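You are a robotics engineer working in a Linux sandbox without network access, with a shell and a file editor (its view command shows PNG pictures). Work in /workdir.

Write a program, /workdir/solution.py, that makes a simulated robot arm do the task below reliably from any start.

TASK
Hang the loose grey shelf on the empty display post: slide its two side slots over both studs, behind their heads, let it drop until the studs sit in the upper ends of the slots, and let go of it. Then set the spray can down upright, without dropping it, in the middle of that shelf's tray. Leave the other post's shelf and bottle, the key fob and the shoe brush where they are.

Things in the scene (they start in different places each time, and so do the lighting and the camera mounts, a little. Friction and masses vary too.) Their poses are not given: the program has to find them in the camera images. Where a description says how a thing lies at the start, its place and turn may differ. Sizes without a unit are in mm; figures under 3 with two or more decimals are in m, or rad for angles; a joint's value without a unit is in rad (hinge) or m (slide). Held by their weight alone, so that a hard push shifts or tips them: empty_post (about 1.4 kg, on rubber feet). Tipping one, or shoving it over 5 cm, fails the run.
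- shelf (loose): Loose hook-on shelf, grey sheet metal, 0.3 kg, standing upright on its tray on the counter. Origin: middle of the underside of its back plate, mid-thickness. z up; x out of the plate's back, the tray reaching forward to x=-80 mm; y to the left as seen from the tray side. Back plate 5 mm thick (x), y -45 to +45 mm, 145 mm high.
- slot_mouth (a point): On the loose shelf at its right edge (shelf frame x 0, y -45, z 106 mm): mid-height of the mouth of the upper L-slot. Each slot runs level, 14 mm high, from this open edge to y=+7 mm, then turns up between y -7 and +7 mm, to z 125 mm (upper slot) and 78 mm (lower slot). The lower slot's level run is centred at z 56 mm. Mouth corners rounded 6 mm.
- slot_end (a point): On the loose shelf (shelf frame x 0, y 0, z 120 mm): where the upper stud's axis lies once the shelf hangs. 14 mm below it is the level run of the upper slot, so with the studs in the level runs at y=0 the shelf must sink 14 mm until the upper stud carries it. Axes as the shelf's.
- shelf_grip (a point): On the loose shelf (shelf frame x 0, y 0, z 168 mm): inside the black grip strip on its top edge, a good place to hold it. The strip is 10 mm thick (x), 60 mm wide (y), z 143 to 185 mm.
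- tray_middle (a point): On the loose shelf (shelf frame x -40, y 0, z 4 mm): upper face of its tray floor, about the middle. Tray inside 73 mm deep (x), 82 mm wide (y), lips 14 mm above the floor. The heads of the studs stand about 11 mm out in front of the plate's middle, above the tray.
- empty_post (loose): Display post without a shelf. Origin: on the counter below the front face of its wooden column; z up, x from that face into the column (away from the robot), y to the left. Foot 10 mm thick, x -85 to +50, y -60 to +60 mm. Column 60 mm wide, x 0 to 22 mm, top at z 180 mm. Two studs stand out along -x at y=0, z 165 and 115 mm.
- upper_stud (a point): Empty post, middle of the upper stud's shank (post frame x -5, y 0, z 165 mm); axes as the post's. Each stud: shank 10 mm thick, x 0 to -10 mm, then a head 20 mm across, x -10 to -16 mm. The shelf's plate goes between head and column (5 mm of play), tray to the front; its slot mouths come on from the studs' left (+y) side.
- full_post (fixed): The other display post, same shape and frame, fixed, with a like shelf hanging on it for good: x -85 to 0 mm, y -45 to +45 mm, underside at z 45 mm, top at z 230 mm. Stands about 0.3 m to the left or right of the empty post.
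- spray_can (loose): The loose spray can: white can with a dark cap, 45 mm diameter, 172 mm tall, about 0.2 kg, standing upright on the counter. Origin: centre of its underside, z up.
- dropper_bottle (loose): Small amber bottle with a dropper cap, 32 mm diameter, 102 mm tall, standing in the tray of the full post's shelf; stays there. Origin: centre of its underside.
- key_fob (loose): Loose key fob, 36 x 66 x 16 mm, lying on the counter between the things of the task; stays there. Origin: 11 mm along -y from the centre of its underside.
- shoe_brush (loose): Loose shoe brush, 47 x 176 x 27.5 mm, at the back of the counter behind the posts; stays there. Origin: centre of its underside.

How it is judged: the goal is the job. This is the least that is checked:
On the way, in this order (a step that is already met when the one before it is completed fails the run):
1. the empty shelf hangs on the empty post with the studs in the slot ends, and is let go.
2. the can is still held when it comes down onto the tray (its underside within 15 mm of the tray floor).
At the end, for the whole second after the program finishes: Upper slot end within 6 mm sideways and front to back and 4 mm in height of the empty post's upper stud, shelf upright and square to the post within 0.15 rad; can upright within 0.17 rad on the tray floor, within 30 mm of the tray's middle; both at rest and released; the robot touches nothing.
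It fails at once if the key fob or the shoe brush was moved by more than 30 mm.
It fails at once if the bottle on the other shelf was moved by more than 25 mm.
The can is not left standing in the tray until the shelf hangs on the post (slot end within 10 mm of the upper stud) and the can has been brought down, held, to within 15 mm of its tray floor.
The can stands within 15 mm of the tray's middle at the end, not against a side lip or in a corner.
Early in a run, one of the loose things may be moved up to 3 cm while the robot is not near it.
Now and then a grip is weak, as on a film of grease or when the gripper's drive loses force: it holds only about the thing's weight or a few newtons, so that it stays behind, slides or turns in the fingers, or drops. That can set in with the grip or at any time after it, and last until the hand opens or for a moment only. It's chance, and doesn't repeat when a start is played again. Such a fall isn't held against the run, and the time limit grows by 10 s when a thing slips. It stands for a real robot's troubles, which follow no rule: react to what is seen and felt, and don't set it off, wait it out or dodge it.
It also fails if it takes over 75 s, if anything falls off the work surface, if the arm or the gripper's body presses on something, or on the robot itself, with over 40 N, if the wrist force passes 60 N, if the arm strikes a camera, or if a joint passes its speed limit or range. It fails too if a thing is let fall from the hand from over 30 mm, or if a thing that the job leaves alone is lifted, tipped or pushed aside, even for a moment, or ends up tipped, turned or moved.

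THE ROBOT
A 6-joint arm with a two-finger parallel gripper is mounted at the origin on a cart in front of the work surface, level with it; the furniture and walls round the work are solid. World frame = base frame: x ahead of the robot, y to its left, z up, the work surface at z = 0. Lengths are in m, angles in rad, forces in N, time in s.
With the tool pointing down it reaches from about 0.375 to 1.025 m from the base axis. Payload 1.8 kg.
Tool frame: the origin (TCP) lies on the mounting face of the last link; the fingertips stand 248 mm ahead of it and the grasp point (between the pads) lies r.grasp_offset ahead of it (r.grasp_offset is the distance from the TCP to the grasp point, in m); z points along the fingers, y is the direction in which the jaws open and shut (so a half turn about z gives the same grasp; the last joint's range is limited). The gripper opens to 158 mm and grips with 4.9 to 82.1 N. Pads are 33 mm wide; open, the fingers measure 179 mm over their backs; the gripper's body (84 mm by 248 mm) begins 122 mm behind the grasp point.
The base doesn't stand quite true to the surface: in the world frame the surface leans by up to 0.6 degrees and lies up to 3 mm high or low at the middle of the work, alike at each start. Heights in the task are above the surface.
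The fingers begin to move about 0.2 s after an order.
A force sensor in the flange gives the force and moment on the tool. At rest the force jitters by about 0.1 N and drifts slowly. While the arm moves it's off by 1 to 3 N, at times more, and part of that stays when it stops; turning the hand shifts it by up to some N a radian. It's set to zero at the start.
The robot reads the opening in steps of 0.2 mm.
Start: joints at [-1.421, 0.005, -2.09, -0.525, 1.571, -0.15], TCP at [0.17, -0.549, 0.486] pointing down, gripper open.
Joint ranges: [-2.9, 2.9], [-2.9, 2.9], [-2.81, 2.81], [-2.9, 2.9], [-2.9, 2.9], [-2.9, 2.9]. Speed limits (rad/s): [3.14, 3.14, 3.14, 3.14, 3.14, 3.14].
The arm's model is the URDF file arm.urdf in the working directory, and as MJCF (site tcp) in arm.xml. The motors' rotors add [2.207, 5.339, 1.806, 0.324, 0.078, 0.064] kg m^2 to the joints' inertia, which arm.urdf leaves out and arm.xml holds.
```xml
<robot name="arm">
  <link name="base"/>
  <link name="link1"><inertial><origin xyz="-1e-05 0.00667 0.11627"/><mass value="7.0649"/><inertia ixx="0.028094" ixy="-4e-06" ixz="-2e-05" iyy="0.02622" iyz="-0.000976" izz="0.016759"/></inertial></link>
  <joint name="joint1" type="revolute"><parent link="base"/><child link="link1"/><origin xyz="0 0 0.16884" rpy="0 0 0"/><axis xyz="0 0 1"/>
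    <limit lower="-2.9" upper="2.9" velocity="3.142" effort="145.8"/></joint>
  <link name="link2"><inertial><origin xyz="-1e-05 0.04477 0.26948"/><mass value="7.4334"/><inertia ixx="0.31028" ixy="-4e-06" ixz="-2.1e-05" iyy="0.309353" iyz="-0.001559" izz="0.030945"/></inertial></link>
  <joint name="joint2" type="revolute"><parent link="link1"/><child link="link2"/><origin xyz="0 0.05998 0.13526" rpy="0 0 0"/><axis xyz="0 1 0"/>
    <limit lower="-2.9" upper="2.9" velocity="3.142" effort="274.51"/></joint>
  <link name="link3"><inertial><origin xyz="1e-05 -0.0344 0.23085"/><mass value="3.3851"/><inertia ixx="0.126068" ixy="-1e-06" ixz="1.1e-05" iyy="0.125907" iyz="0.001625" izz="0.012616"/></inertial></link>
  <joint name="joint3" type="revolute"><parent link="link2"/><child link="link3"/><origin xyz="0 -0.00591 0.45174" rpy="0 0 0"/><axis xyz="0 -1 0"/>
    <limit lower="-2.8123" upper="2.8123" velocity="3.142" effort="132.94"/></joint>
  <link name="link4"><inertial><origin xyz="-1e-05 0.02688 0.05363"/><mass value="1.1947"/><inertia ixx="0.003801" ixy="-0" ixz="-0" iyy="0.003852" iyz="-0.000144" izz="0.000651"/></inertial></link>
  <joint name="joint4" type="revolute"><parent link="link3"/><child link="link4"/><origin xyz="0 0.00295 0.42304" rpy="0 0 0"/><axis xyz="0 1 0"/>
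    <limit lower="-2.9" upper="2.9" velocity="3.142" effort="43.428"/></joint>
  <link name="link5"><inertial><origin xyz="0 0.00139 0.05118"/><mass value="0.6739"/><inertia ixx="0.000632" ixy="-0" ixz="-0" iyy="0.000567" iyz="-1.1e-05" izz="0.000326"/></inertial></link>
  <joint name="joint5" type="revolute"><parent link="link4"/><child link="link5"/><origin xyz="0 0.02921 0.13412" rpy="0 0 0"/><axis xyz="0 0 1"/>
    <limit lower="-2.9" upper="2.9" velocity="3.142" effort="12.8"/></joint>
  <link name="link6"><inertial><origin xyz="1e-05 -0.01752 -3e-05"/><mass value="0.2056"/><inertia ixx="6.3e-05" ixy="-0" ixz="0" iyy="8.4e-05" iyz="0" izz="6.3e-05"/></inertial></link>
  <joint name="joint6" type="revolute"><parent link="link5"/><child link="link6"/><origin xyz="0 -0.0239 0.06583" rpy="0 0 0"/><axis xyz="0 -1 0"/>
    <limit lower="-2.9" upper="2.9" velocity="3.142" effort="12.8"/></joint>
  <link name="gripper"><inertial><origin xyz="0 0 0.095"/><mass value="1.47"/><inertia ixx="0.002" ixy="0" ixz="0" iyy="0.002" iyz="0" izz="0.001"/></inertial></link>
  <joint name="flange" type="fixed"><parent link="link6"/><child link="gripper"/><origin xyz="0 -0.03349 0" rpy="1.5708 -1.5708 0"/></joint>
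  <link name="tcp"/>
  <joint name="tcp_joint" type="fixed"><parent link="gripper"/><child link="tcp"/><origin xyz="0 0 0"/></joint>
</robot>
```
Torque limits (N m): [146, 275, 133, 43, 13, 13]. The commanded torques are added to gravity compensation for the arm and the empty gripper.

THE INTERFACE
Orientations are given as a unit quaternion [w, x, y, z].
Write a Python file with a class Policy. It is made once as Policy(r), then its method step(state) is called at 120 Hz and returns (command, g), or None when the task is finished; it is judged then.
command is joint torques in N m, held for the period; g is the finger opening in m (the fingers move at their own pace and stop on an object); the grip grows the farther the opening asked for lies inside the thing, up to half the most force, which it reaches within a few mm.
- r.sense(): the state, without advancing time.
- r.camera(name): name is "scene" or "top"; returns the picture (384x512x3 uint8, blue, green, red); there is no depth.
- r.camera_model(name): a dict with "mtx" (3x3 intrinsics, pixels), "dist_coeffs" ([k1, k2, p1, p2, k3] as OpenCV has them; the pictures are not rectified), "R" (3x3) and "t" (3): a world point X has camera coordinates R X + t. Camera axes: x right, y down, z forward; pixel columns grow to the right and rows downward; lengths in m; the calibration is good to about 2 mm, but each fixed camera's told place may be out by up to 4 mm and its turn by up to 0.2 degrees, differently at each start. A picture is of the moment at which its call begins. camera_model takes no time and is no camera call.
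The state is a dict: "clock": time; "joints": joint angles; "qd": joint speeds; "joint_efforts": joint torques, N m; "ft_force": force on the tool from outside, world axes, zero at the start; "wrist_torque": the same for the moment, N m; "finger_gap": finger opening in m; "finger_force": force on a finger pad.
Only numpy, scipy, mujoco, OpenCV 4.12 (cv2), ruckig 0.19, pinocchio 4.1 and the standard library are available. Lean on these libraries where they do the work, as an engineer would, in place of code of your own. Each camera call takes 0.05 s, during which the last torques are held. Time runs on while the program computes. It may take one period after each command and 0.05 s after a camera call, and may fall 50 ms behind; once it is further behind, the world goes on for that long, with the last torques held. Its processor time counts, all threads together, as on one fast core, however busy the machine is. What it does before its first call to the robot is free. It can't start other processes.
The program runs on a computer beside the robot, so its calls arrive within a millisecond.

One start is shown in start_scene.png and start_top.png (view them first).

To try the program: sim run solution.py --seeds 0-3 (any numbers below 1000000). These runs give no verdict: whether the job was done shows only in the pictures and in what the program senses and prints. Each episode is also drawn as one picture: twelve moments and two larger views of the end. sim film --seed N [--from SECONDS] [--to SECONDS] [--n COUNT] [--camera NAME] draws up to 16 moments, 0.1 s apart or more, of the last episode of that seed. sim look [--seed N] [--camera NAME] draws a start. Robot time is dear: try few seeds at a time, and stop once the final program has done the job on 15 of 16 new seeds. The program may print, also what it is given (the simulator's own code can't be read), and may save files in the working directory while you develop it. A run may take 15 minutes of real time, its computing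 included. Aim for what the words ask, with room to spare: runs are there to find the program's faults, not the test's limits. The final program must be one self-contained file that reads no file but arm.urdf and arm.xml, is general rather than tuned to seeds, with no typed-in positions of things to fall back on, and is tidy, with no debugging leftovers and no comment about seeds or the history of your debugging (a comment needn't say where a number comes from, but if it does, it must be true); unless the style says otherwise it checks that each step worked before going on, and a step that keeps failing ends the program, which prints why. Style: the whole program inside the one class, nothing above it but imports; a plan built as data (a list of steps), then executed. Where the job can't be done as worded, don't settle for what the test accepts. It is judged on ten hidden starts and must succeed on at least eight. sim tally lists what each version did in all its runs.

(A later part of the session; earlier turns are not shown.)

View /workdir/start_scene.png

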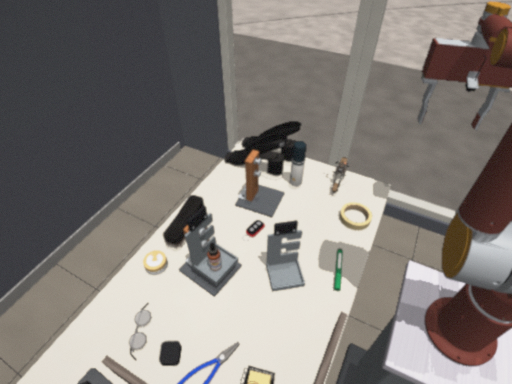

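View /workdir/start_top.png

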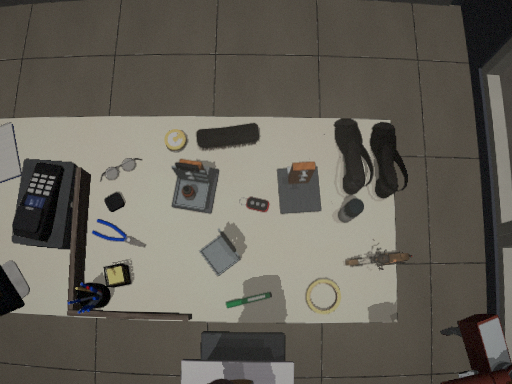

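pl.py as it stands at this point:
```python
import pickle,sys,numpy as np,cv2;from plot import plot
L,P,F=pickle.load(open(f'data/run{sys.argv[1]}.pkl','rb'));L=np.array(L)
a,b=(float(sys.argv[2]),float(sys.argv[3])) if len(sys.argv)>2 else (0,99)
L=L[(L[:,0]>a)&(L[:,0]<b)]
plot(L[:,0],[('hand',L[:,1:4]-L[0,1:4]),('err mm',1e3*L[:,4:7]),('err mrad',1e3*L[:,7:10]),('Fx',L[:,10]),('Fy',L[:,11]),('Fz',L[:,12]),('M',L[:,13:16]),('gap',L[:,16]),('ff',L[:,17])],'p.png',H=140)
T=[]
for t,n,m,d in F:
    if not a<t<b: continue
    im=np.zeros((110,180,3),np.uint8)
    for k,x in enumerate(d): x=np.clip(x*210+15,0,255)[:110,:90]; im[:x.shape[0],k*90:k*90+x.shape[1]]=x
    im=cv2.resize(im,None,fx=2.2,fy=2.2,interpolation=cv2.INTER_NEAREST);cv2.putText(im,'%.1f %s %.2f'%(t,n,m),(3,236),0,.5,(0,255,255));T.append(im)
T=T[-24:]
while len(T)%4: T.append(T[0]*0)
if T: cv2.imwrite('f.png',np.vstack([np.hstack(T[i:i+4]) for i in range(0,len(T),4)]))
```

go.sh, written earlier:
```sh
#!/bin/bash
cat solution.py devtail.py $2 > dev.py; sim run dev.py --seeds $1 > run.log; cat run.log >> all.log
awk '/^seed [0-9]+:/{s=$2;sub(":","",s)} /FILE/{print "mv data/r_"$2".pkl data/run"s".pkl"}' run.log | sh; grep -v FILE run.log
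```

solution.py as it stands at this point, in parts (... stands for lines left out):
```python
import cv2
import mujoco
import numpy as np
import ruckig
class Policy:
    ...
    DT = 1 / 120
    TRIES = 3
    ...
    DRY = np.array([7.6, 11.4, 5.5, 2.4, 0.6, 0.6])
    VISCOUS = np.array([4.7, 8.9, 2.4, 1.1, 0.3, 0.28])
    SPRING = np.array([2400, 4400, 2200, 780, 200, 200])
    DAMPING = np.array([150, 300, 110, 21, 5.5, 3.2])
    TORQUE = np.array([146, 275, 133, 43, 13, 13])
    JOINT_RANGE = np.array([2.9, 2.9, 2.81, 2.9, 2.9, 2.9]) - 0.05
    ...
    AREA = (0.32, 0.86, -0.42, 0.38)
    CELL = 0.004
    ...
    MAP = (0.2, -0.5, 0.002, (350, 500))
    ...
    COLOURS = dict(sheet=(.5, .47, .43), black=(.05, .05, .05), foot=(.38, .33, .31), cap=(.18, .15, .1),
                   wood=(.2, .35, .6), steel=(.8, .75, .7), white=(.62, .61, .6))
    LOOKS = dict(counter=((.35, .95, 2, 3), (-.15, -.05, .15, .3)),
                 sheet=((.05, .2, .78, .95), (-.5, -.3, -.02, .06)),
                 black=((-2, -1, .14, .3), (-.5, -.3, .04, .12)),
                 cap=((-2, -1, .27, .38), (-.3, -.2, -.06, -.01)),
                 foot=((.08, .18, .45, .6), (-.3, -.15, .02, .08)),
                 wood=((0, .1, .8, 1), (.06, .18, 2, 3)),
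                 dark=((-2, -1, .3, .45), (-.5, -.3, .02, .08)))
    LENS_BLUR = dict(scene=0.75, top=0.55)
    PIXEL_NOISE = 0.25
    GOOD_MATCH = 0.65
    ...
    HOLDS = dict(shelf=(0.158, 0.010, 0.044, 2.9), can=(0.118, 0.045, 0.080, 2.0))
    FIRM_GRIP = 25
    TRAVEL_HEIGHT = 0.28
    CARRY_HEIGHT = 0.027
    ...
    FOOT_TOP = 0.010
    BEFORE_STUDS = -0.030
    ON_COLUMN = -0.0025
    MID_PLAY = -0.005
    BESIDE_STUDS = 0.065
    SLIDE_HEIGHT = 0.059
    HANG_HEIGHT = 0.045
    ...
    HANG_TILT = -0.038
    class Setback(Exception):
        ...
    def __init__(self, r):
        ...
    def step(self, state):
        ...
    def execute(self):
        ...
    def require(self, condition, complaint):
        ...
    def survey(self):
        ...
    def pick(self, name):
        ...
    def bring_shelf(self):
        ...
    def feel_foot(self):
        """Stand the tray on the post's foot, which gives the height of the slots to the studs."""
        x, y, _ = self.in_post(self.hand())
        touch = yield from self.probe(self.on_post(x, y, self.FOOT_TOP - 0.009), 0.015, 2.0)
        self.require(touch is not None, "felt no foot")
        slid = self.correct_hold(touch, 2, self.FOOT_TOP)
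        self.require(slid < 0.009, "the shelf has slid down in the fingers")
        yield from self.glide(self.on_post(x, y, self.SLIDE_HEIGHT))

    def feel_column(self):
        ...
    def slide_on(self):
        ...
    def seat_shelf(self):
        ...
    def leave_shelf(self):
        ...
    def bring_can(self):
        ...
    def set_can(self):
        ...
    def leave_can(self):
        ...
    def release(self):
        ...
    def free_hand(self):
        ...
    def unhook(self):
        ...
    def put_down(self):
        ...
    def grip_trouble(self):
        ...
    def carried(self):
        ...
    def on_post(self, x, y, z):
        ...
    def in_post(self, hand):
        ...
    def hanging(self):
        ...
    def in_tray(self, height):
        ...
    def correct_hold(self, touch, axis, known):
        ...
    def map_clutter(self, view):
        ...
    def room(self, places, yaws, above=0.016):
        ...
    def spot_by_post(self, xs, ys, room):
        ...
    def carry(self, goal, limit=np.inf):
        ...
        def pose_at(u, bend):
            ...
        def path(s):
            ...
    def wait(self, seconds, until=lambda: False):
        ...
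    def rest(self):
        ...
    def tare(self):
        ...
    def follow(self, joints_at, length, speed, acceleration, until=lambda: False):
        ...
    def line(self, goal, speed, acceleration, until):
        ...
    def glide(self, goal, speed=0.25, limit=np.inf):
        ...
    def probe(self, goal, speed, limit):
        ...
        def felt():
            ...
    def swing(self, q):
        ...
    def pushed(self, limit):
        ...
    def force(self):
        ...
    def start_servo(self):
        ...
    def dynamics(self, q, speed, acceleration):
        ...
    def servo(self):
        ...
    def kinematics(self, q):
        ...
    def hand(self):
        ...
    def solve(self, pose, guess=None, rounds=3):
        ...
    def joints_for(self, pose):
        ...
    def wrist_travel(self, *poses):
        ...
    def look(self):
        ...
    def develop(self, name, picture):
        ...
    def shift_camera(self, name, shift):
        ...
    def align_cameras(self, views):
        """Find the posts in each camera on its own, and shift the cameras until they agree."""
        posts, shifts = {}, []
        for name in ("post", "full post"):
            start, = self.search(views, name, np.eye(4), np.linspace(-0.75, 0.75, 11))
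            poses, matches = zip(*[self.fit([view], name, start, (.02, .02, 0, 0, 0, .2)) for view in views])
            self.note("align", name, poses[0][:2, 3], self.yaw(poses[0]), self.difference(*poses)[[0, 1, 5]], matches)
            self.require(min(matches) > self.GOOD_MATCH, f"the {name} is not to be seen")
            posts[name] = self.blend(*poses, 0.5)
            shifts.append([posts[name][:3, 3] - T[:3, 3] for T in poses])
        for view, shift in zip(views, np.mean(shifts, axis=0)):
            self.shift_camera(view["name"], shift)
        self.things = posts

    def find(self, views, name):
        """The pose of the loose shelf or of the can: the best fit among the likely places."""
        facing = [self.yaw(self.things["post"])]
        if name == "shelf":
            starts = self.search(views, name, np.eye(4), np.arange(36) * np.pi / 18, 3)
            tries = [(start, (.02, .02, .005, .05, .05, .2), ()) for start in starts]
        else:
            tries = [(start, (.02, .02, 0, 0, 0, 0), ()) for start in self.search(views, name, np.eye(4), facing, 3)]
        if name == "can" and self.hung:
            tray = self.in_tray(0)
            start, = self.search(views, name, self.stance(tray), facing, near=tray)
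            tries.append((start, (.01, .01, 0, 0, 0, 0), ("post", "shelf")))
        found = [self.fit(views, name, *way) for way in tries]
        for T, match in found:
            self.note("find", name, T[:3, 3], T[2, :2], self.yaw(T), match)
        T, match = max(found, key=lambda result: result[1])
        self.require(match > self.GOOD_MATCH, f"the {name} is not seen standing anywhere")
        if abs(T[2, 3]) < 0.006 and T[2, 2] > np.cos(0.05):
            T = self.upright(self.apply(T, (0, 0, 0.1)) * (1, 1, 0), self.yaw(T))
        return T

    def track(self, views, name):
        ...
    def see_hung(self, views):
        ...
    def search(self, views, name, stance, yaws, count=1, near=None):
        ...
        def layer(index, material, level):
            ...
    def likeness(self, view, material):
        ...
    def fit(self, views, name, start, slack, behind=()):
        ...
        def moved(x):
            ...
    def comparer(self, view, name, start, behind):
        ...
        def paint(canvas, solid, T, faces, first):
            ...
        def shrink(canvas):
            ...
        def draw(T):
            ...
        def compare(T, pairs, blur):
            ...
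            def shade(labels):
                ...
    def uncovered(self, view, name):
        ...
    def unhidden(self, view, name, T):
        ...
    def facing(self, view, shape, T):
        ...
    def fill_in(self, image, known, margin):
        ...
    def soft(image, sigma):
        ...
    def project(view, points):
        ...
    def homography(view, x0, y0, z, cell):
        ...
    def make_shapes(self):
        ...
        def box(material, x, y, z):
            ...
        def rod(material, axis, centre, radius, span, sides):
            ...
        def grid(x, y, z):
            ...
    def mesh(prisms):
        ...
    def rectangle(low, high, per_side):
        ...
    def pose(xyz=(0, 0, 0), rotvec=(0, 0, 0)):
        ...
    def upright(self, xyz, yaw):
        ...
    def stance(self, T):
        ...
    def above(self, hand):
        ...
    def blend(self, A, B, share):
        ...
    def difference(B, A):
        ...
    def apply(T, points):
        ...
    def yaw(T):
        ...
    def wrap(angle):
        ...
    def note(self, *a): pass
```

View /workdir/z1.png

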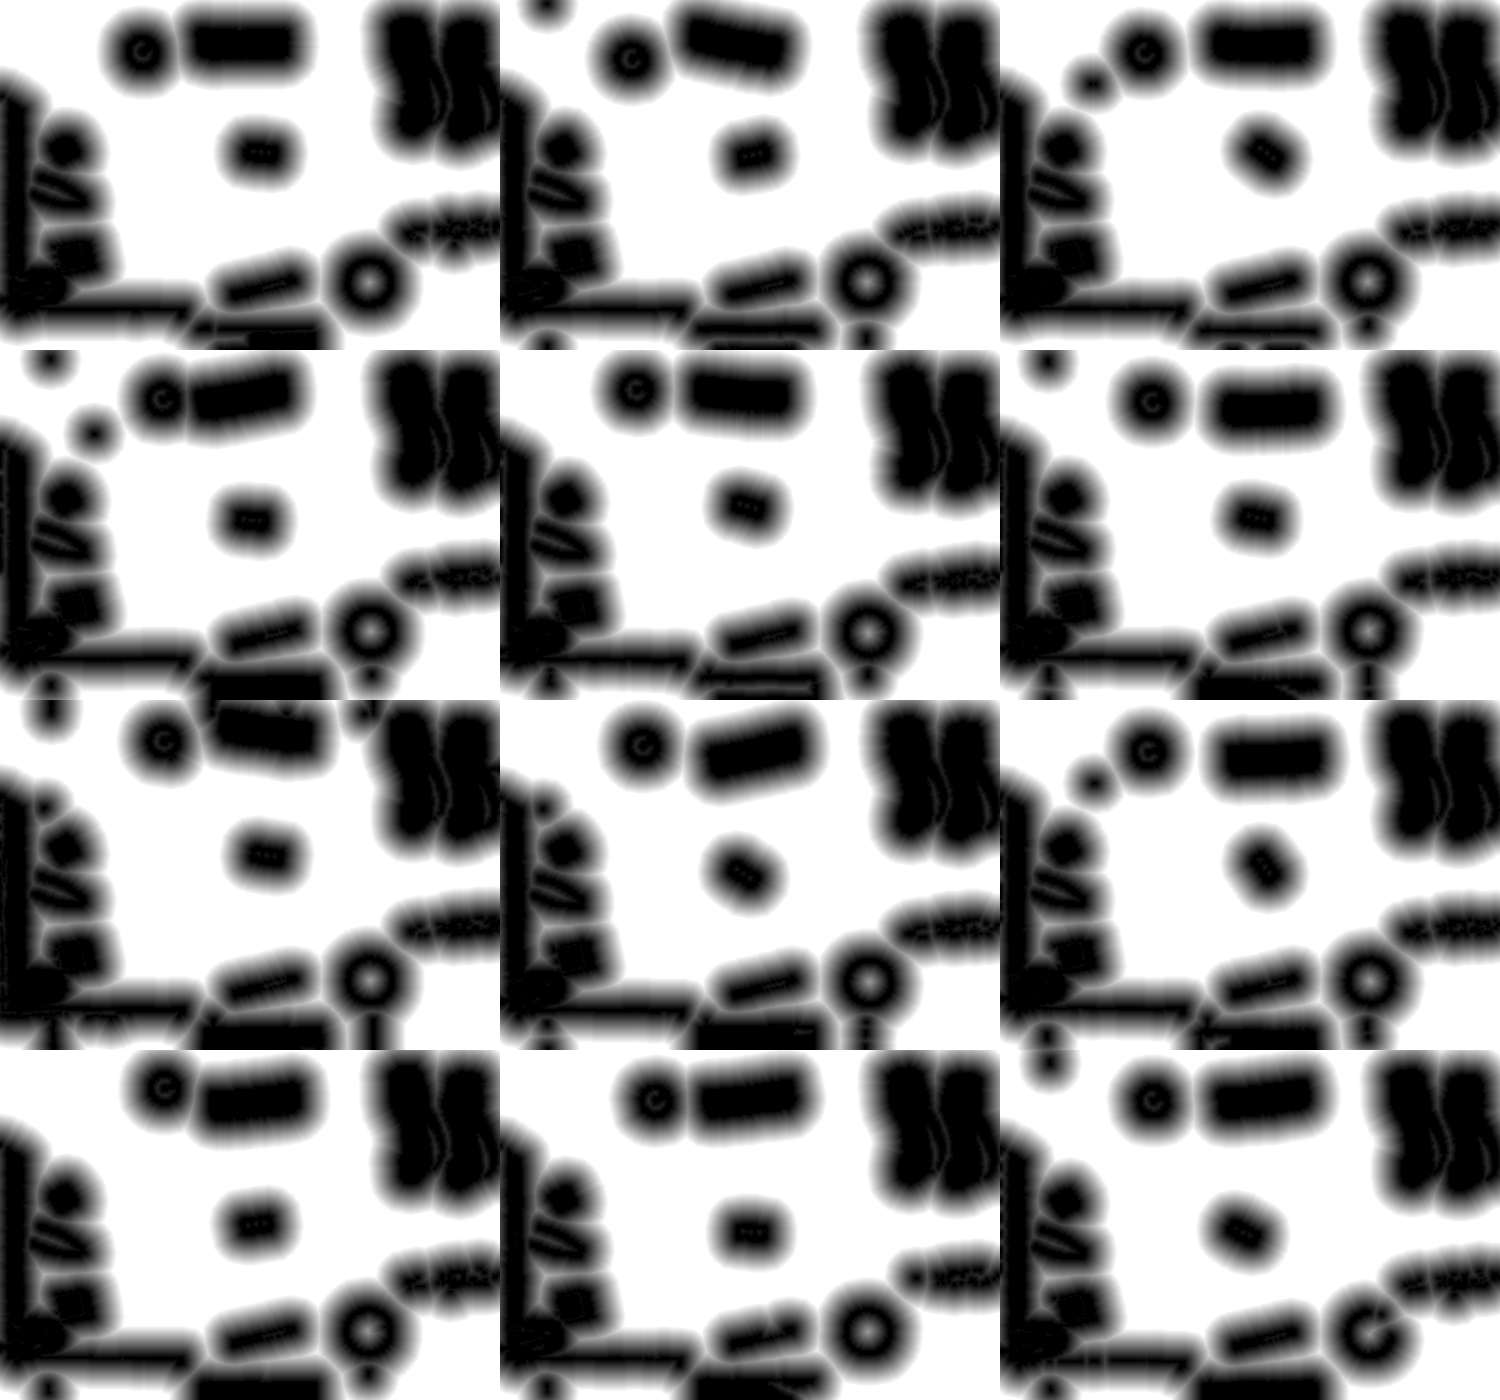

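```bash
cd /workdir; cat > ed.py <<'EOF'
class Ed:
    def __init__(s): s.s=open('solution.py').read()
    def rep(s,a,b):
        assert s.s.count(a)==1,(s.s.count(a),a); s.s=s.s.replace(a,b)
    def sec(s,a,b,new):
        i=s.s.index(a); j=s.s.index(b,i); s.s=s.s[:i]+new+s.s[j:]
    def save(s): open('solution.py','w').write(s.s)
EOF
python - <<'E'
from ed import Ed
e=Ed()
e.rep("posts[name] = self.blend(*poses, 0.5)","posts[name] = self.upright(np.mean(poses, axis=0)[:3, 3], self.yaw(poses[-1]))")
e.rep('''            tries = [(start, (.02, .02, .005, .05, .05, .2), ()) for start in starts]
''','''            tries = [(start, (.02, .02, .005, .05, .05, .2), ()) for start in starts
                     if np.linalg.norm((start - self.things["full post"])[:2, 3]) > 0.06]
''')
e.rep("max(found, key=lambda result: result[1])","max(found, key=lambda result: result[1], default=(None, 0))")
e.rep('''        if abs(T[2, 3]) < 0.006 and T[2, 2] > np.cos(0.05):
            T = self.upright(self.apply(T, (0, 0, 0.1)) * (1, 1, 0), self.yaw(T))
''','''        if name == "shelf" and T[2, 3] < 0.004 and T[2, 2] > np.cos(0.05):
            T, _ = self.fit(views, name, self.upright(T[:3, 3] * (1, 1, 0), self.yaw(T)), (.02, .02, 0, 0, 0, .2))
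''')
e.rep("self.FOOT_TOP - 0.009), 0.015","self.FOOT_TOP - 0.013), 0.015")
e.rep('''self.require(slid < 0.009, "the shelf has slid down in the fingers")''','''self.require(-0.007 < slid < 0.009, "the shelf does not sit in the fingers as it should")''')
e.save()
E
./go.sh 0-1
```

```text
seed 0: stopped at 16.94 s: the program stopped with an error, or used up its computing time (16.94 s, 1.16 s of it while the program computed)
  peaks (forces smoothed over 0.04 s; joint_speed as a share of its limit): {'wrist_N': 3.87, 'joint_speed': 0.37}
  printed:
    Traceback (most recent call last):
      File "/workdir/dev.py", line 1020, in step
        try: out = super().step(st)
                   ~~~~~~~~~~~~^^^^
      File "/workdir/dev.py", line 107, in step
        next(self.task)
        ~~~~^^^^^^^^^^^
      File "/workdir/dev.py", line 121, in execute
        yield from step["action"](*step.get("args", ()))
      File "/workdir/dev.py", line 218, in feel_column
        self.note("column missed", head is None)
        ~~~~~~~~~^^^^^^^^^^^^^^^^^^^^^^^^^^^^^^^
      File "/workdir/dev.py", line 1010, in note
        if a[0] != 'cand': print('%.2f' % s.state['clock'], *[x if isinstance(x,str) else np.round(x,4) for x in a])
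                                                                                          ~~~~~~~~^^^^^
    numpy._core._exceptions._UFuncOutputCastingError: Cannot cast ufunc 'multiply' output from dtype('float64') to dtype('bool') with casting rule 'same_kind'
    0.11 align post [0.6679 0.0869] -0.2079 [-0.0073  0.0013  0.0157] [0.9132 0.9073]
    0.11 align full post [ 0.6728 -0.1937] 0.0994 [-0.0087  0.0001  0.0079] [0.7762 0.7865]
    0.70 hung [ 0.0067 -0.0024 -0.0286 -0.0234 -0.1256  0.1357] -0.7595
    0.70 track post [-0.0004 -0.0001  0.0055] 0.9104 2
    0.70 find shelf [ 0.4733  0.0411 -0.002 ] [ 0.0137 -0.0008] -0.4062 0.8387
    0.70 find can [ 0.4508 -0.127   0.    ] [0. 0.] -0.2236 0.9077
    3.38 track shelf [-0.     -0.0008 -0.006 ] 0.8288 1
    6.66 weight 3.7184 0.0098 40.9599
    6.77 track post [-0.0002 -0.0002  0.0108] 0.908 1
    6.77 track can [-0.0006 -0.0005  0.    ] 0.9272 1
    6.77 spot [-0.08   -0.0252  0.027 ] 0.0472 0.0252
    6.77 carry 0.0472 0.0252 0 0.1801
    8.47 track post [-0.001  -0.0014  0.0092] 0.8908 1
    8.47 track can [-0.     -0.0004  0.    ] 0.8931 2
    8.47 spot [-0.05  -0.03   0.027] 0.018 0.016
    8.47 carry 0.018 0.0152 0 -0.0005
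    11.09 touch 2 0.0017
seed 1: stopped at 21.67 s: the program stopped with an error, or used up its computing time (21.67 s, 0.87 s of it while the program computed)
  peaks (forces smoothed over 0.04 s; joint_speed as a share of its limit): {'wrist_N': 4.22, 'joint_speed': 0.37}
  printed:
    Traceback (most recent call last):
      File "/workdir/dev.py", line 1020, in step
        try: out = super().step(st)
                   ~~~~~~~~~~~~^^^^
      File "/workdir/dev.py", line 107, in step
        next(self.task)
        ~~~~^^^^^^^^^^^
      File "/workdir/dev.py", line 121, in execute
        yield from step["action"](*step.get("args", ()))
      File "/workdir/dev.py", line 218, in feel_column
        self.note("column missed", head is None)
        ~~~~~~~~~^^^^^^^^^^^^^^^^^^^^^^^^^^^^^^^
      File "/workdir/dev.py", line 1010, in note
        if a[0] != 'cand': print('%.2f' % s.state['clock'], *[x if isinstance(x,str) else np.round(x,4) for x in a])
                                                                                          ~~~~~~~~^^^^^
    numpy._core._exceptions._UFuncOutputCastingError: Cannot cast ufunc 'multiply' output from dtype('float64') to dtype('bool') with casting rule 'same_kind'
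    0.11 align post [ 0.6442 -0.1777] 0.2107 [0.0026 0.0008 0.0122] [0.8282 0.8915]
    0.11 align full post [0.6532 0.1667] -0.0102 [ 0.0037 -0.0003  0.0201] [0.8137 0.8131]
    0.62 hung [-0.0106  0.0133  0.0123 -0.0532 -0.0554  0.1054] -0.005
    0.62 track post [-0.     -0.0004  0.0013] 0.8586 2
    0.62 find shelf [0.441  0.1603 0.0004] [-0.0127 -0.0079] -3.0579 0.8732
    0.62 find can [ 0.4898 -0.1572  0.    ] [0. 0.] 0.1986 0.9044
    3.38 track shelf [0.0001 0.     0.0003] 0.8452 2
    6.67 weight 4.1726 0.0098 40.9797
    6.78 track post [ 0.0003 -0.0003 -0.0001] 0.8917 1
    6.78 track can [-0.0008 -0.0003  0.    ] 0.9241 1
    6.78 spot [-0.07   -0.0581  0.027 ] 0.042 0.0372
    6.78 carry 0.0 0.018 0.22 -3.032
    13.03 track post [-0.0015 -0.0003 -0.0155] 0.8408 2
    13.03 track can [0.0021 0.0023 0.    ] 0.8541 1
    13.03 spot [-0.0472 -0.04    0.027 ] 0.0184 0.0372
    13.03 carry 0.0184 0.0352 0 0.0008
    15.78 touch 2 0.0003
seed 0 drawn, picture: /workdir/pics/film_18_0.png
seed 1 drawn, picture: /workdir/pics/film_18_1.png
2 run
```

```bash
cd /workdir; sed -i 's/np.round(x,4)/np.round(np.float64(x),4)/' devtail.py; wc solution.py; grep -o "    def [a-z_]*" solution.py | sort | uniq -d; python pl.py 0 10 17; cp p.png p1.png;  python pl.py 1 15 22; python - <<'E'
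import pickle,numpy as np
np.set_printoptions(precision=4,suppress=True)
for s in (0,1):
    L,P,F=pickle.load(open(f'data/run{s}.pkl','rb'));L=np.array(L);T=np.linalg.inv(P[-1][4]['post'])
    print(np.c_[L[:,0],L[:,1:4]@T[:3,:3].T+T[:3,3],L[:,10:13]@T[:3,:3].T][-700::35])
E
```

View /workdir/p1.png

```text
 1000  5844 52019 solution.py
[[ 11.1083  -0.0491  -0.0298   0.1697  -2.7202 -10.6875   0.0375]
 [ 11.4     -0.0509  -0.0301   0.1797  -2.2795 -10.9162  -3.3002]
 [ 11.6917  -0.0499  -0.0298   0.2128  -2.4113 -10.9948  -0.9441]
 [ 11.9833  -0.0504  -0.03     0.2183  -1.6478 -10.2693  -2.3953]
 [ 12.275   -0.0467  -0.014    0.2185  -3.0144 -11.3224  -2.5656]
 [ 12.5667  -0.0362   0.0361   0.2188  -2.4132  -9.0456  -2.3585]
 [ 12.8583  -0.0301   0.0646   0.2188  -2.1687 -10.2087  -2.3278]
 [ 13.15    -0.0298   0.0652   0.2187  -1.9571 -10.7054  -2.0955]
 [ 13.4417  -0.0285   0.0656   0.2186  -3.2377 -10.1641  -2.2199]
 [ 13.7333  -0.0212   0.0652   0.2186  -2.204  -10.0238  -2.0103]
 [ 14.025   -0.0139   0.0651   0.2186  -2.562  -10.373   -2.343 ]
 [ 14.3167  -0.0115   0.0652   0.2187  -2.7632 -10.203   -1.869 ]
 [ 14.6083  -0.0115   0.0652   0.2187  -2.8605 -10.6887  -2.0793]
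 [ 14.9     -0.0091   0.0651   0.2186  -2.6796 -10.6372  -2.1692]
 [ 15.1917  -0.0068   0.065    0.2186  -2.4181 -10.1898  -1.9778]
 [ 15.4833  -0.0045   0.0651   0.2186  -3.1398 -10.4118  -2.0256]
 [ 15.775   -0.002    0.0651   0.2187  -2.3411 -10.0902  -2.6649]
 [ 16.0667   0.0003   0.065    0.2187  -2.2269 -10.4353  -2.4762]
 [ 16.3583   0.0026   0.065    0.2187  -2.5329 -10.3311  -1.9954]
 [ 16.65     0.005    0.0651   0.2188  -2.5717 -10.1406  -2.1635]]
[[15.8333 -0.0465 -0.0404  0.1684 -0.5407 -0.0572  0.186 ]
 [16.125  -0.0473 -0.0399  0.1828 -0.6126 -0.6373 -3.3739]
 [16.4167 -0.0468 -0.0402  0.214  -0.0589 -0.3091 -1.5616]
 [16.7083 -0.0472 -0.0398  0.2172 -0.4523 -1.1004 -2.8957]
 [17.     -0.0437 -0.0185  0.2175 -0.3689 -1.486  -1.7509]
 [17.2917 -0.0347  0.0355  0.2173  0.1001 -0.6487 -2.7588]
 [17.5833 -0.0301  0.0646  0.2173  0.3529 -0.0175 -2.4081]
 [17.875  -0.03    0.0654  0.2172 -0.2561 -0.5656 -2.3491]
 [18.1667 -0.0283  0.0652  0.2174 -0.5575 -0.6147 -2.064 ]
 [18.4583 -0.0208  0.065   0.2176 -0.9083 -0.8166 -1.9723]
 [18.75   -0.0136  0.065   0.2175 -0.2063 -0.8086 -2.0527]
 [19.0417 -0.0115  0.0649  0.2174 -0.4923 -1.1187 -2.5148]
 [19.3333 -0.0113  0.0649  0.2173 -1.0217 -0.7344 -2.0891]
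 [19.625  -0.009   0.0651  0.2173 -0.6874 -0.8286 -2.3003]
 [19.9167 -0.0066  0.0651  0.2173 -0.4381 -0.5236 -2.1393]
 [20.2083 -0.0044  0.0651  0.2172 -0.5398 -0.4343 -2.377 ]
 [20.5    -0.002   0.0649  0.2173 -0.4311 -0.5096 -2.5595]
 [20.7917  0.0004  0.0651  0.2173 -0.5618 -0.2569 -1.7907]
 [21.0833  0.0027  0.065   0.2174 -0.615  -0.5761 -2.4491]
 [21.375   0.005   0.065   0.2174 -0.7361 -0.6923 -2.4096]]
```

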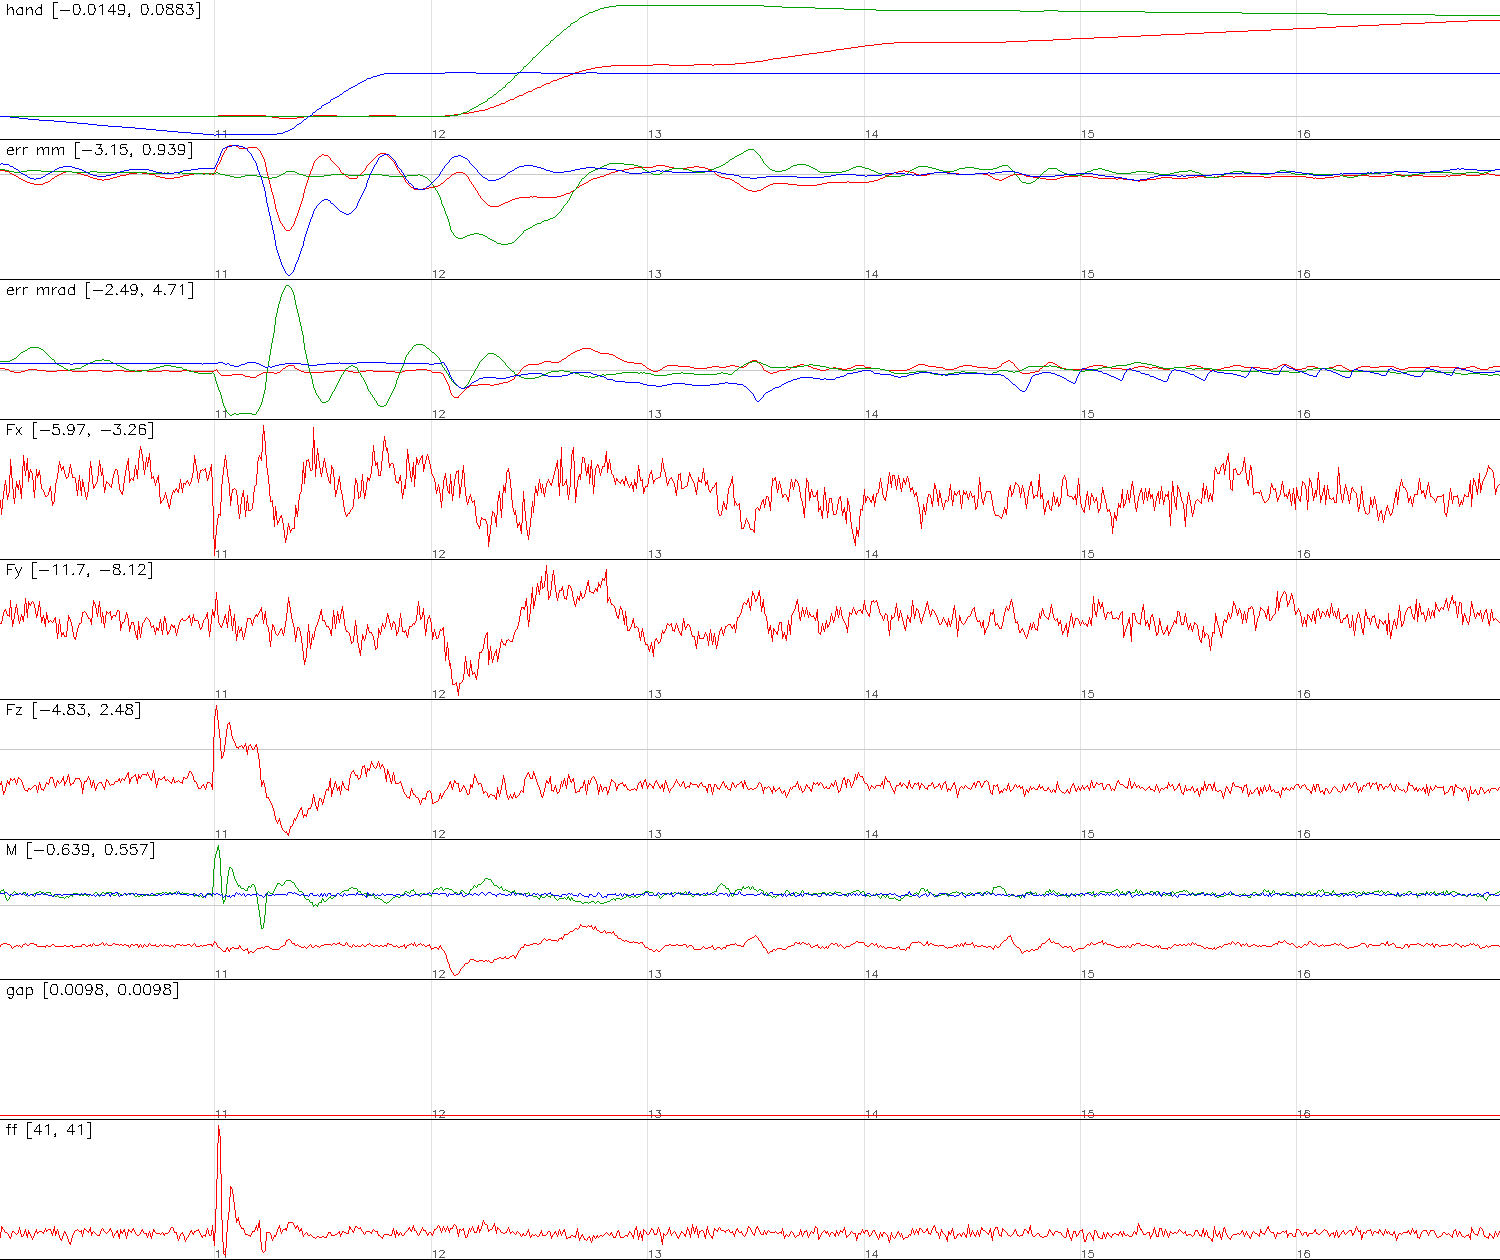

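```bash
cd /workdir; cat > ov.py <<'E'
import pickle,numpy as np,cv2,sys
from solution import Policy
class R: grasp_offset=.2364
P=Policy(R());T=[]
for s in sys.argv[1:]:
    L,pics,F=pickle.load(open(f'data/run{s}.pkl','rb'))
    for name,pic,cam,st,things,held,hold,hung in pics:
        if name!='scene' or not held: continue
        P.state=st;h=P.hand();S=h@np.linalg.inv(hold)
        im=cv2.resize(cv2.undistort(pic,cam['mtx'],cam['dist_coeffs']),None,fx=6,fy=6,interpolation=cv2.INTER_CUBIC);raw=im.copy()
        for n,X in((held,S),('post',things['post'])):
            px=(P.project(cam,P.apply(X,P.shapes[n]['points']))+.5)*6-.5
            for f in P.shapes[n]['faces']: cv2.polylines(im,[np.int32(px[f[1]])],True,(0,255,0) if n==held else (255,0,0))
        c=np.int32(P.project(cam,[P.apply(S,(-.02,0,.1))])[0]*6)
        T.append(np.vstack([cv2.getRectSubPix(x,(400,620),(float(c[0]),float(c[1]))) for x in(raw,im)]))
cv2.imwrite('z1.png',np.hstack(T[:4]))
E
python ov.py 0 1; sim film --seed 0 --from 16.7 --to 16.9 --n 1
```

View /workdir/z1.png

View /workdir/pics/film_18_0.png

```text
picture: /workdir/pics/part_1_0.png
```

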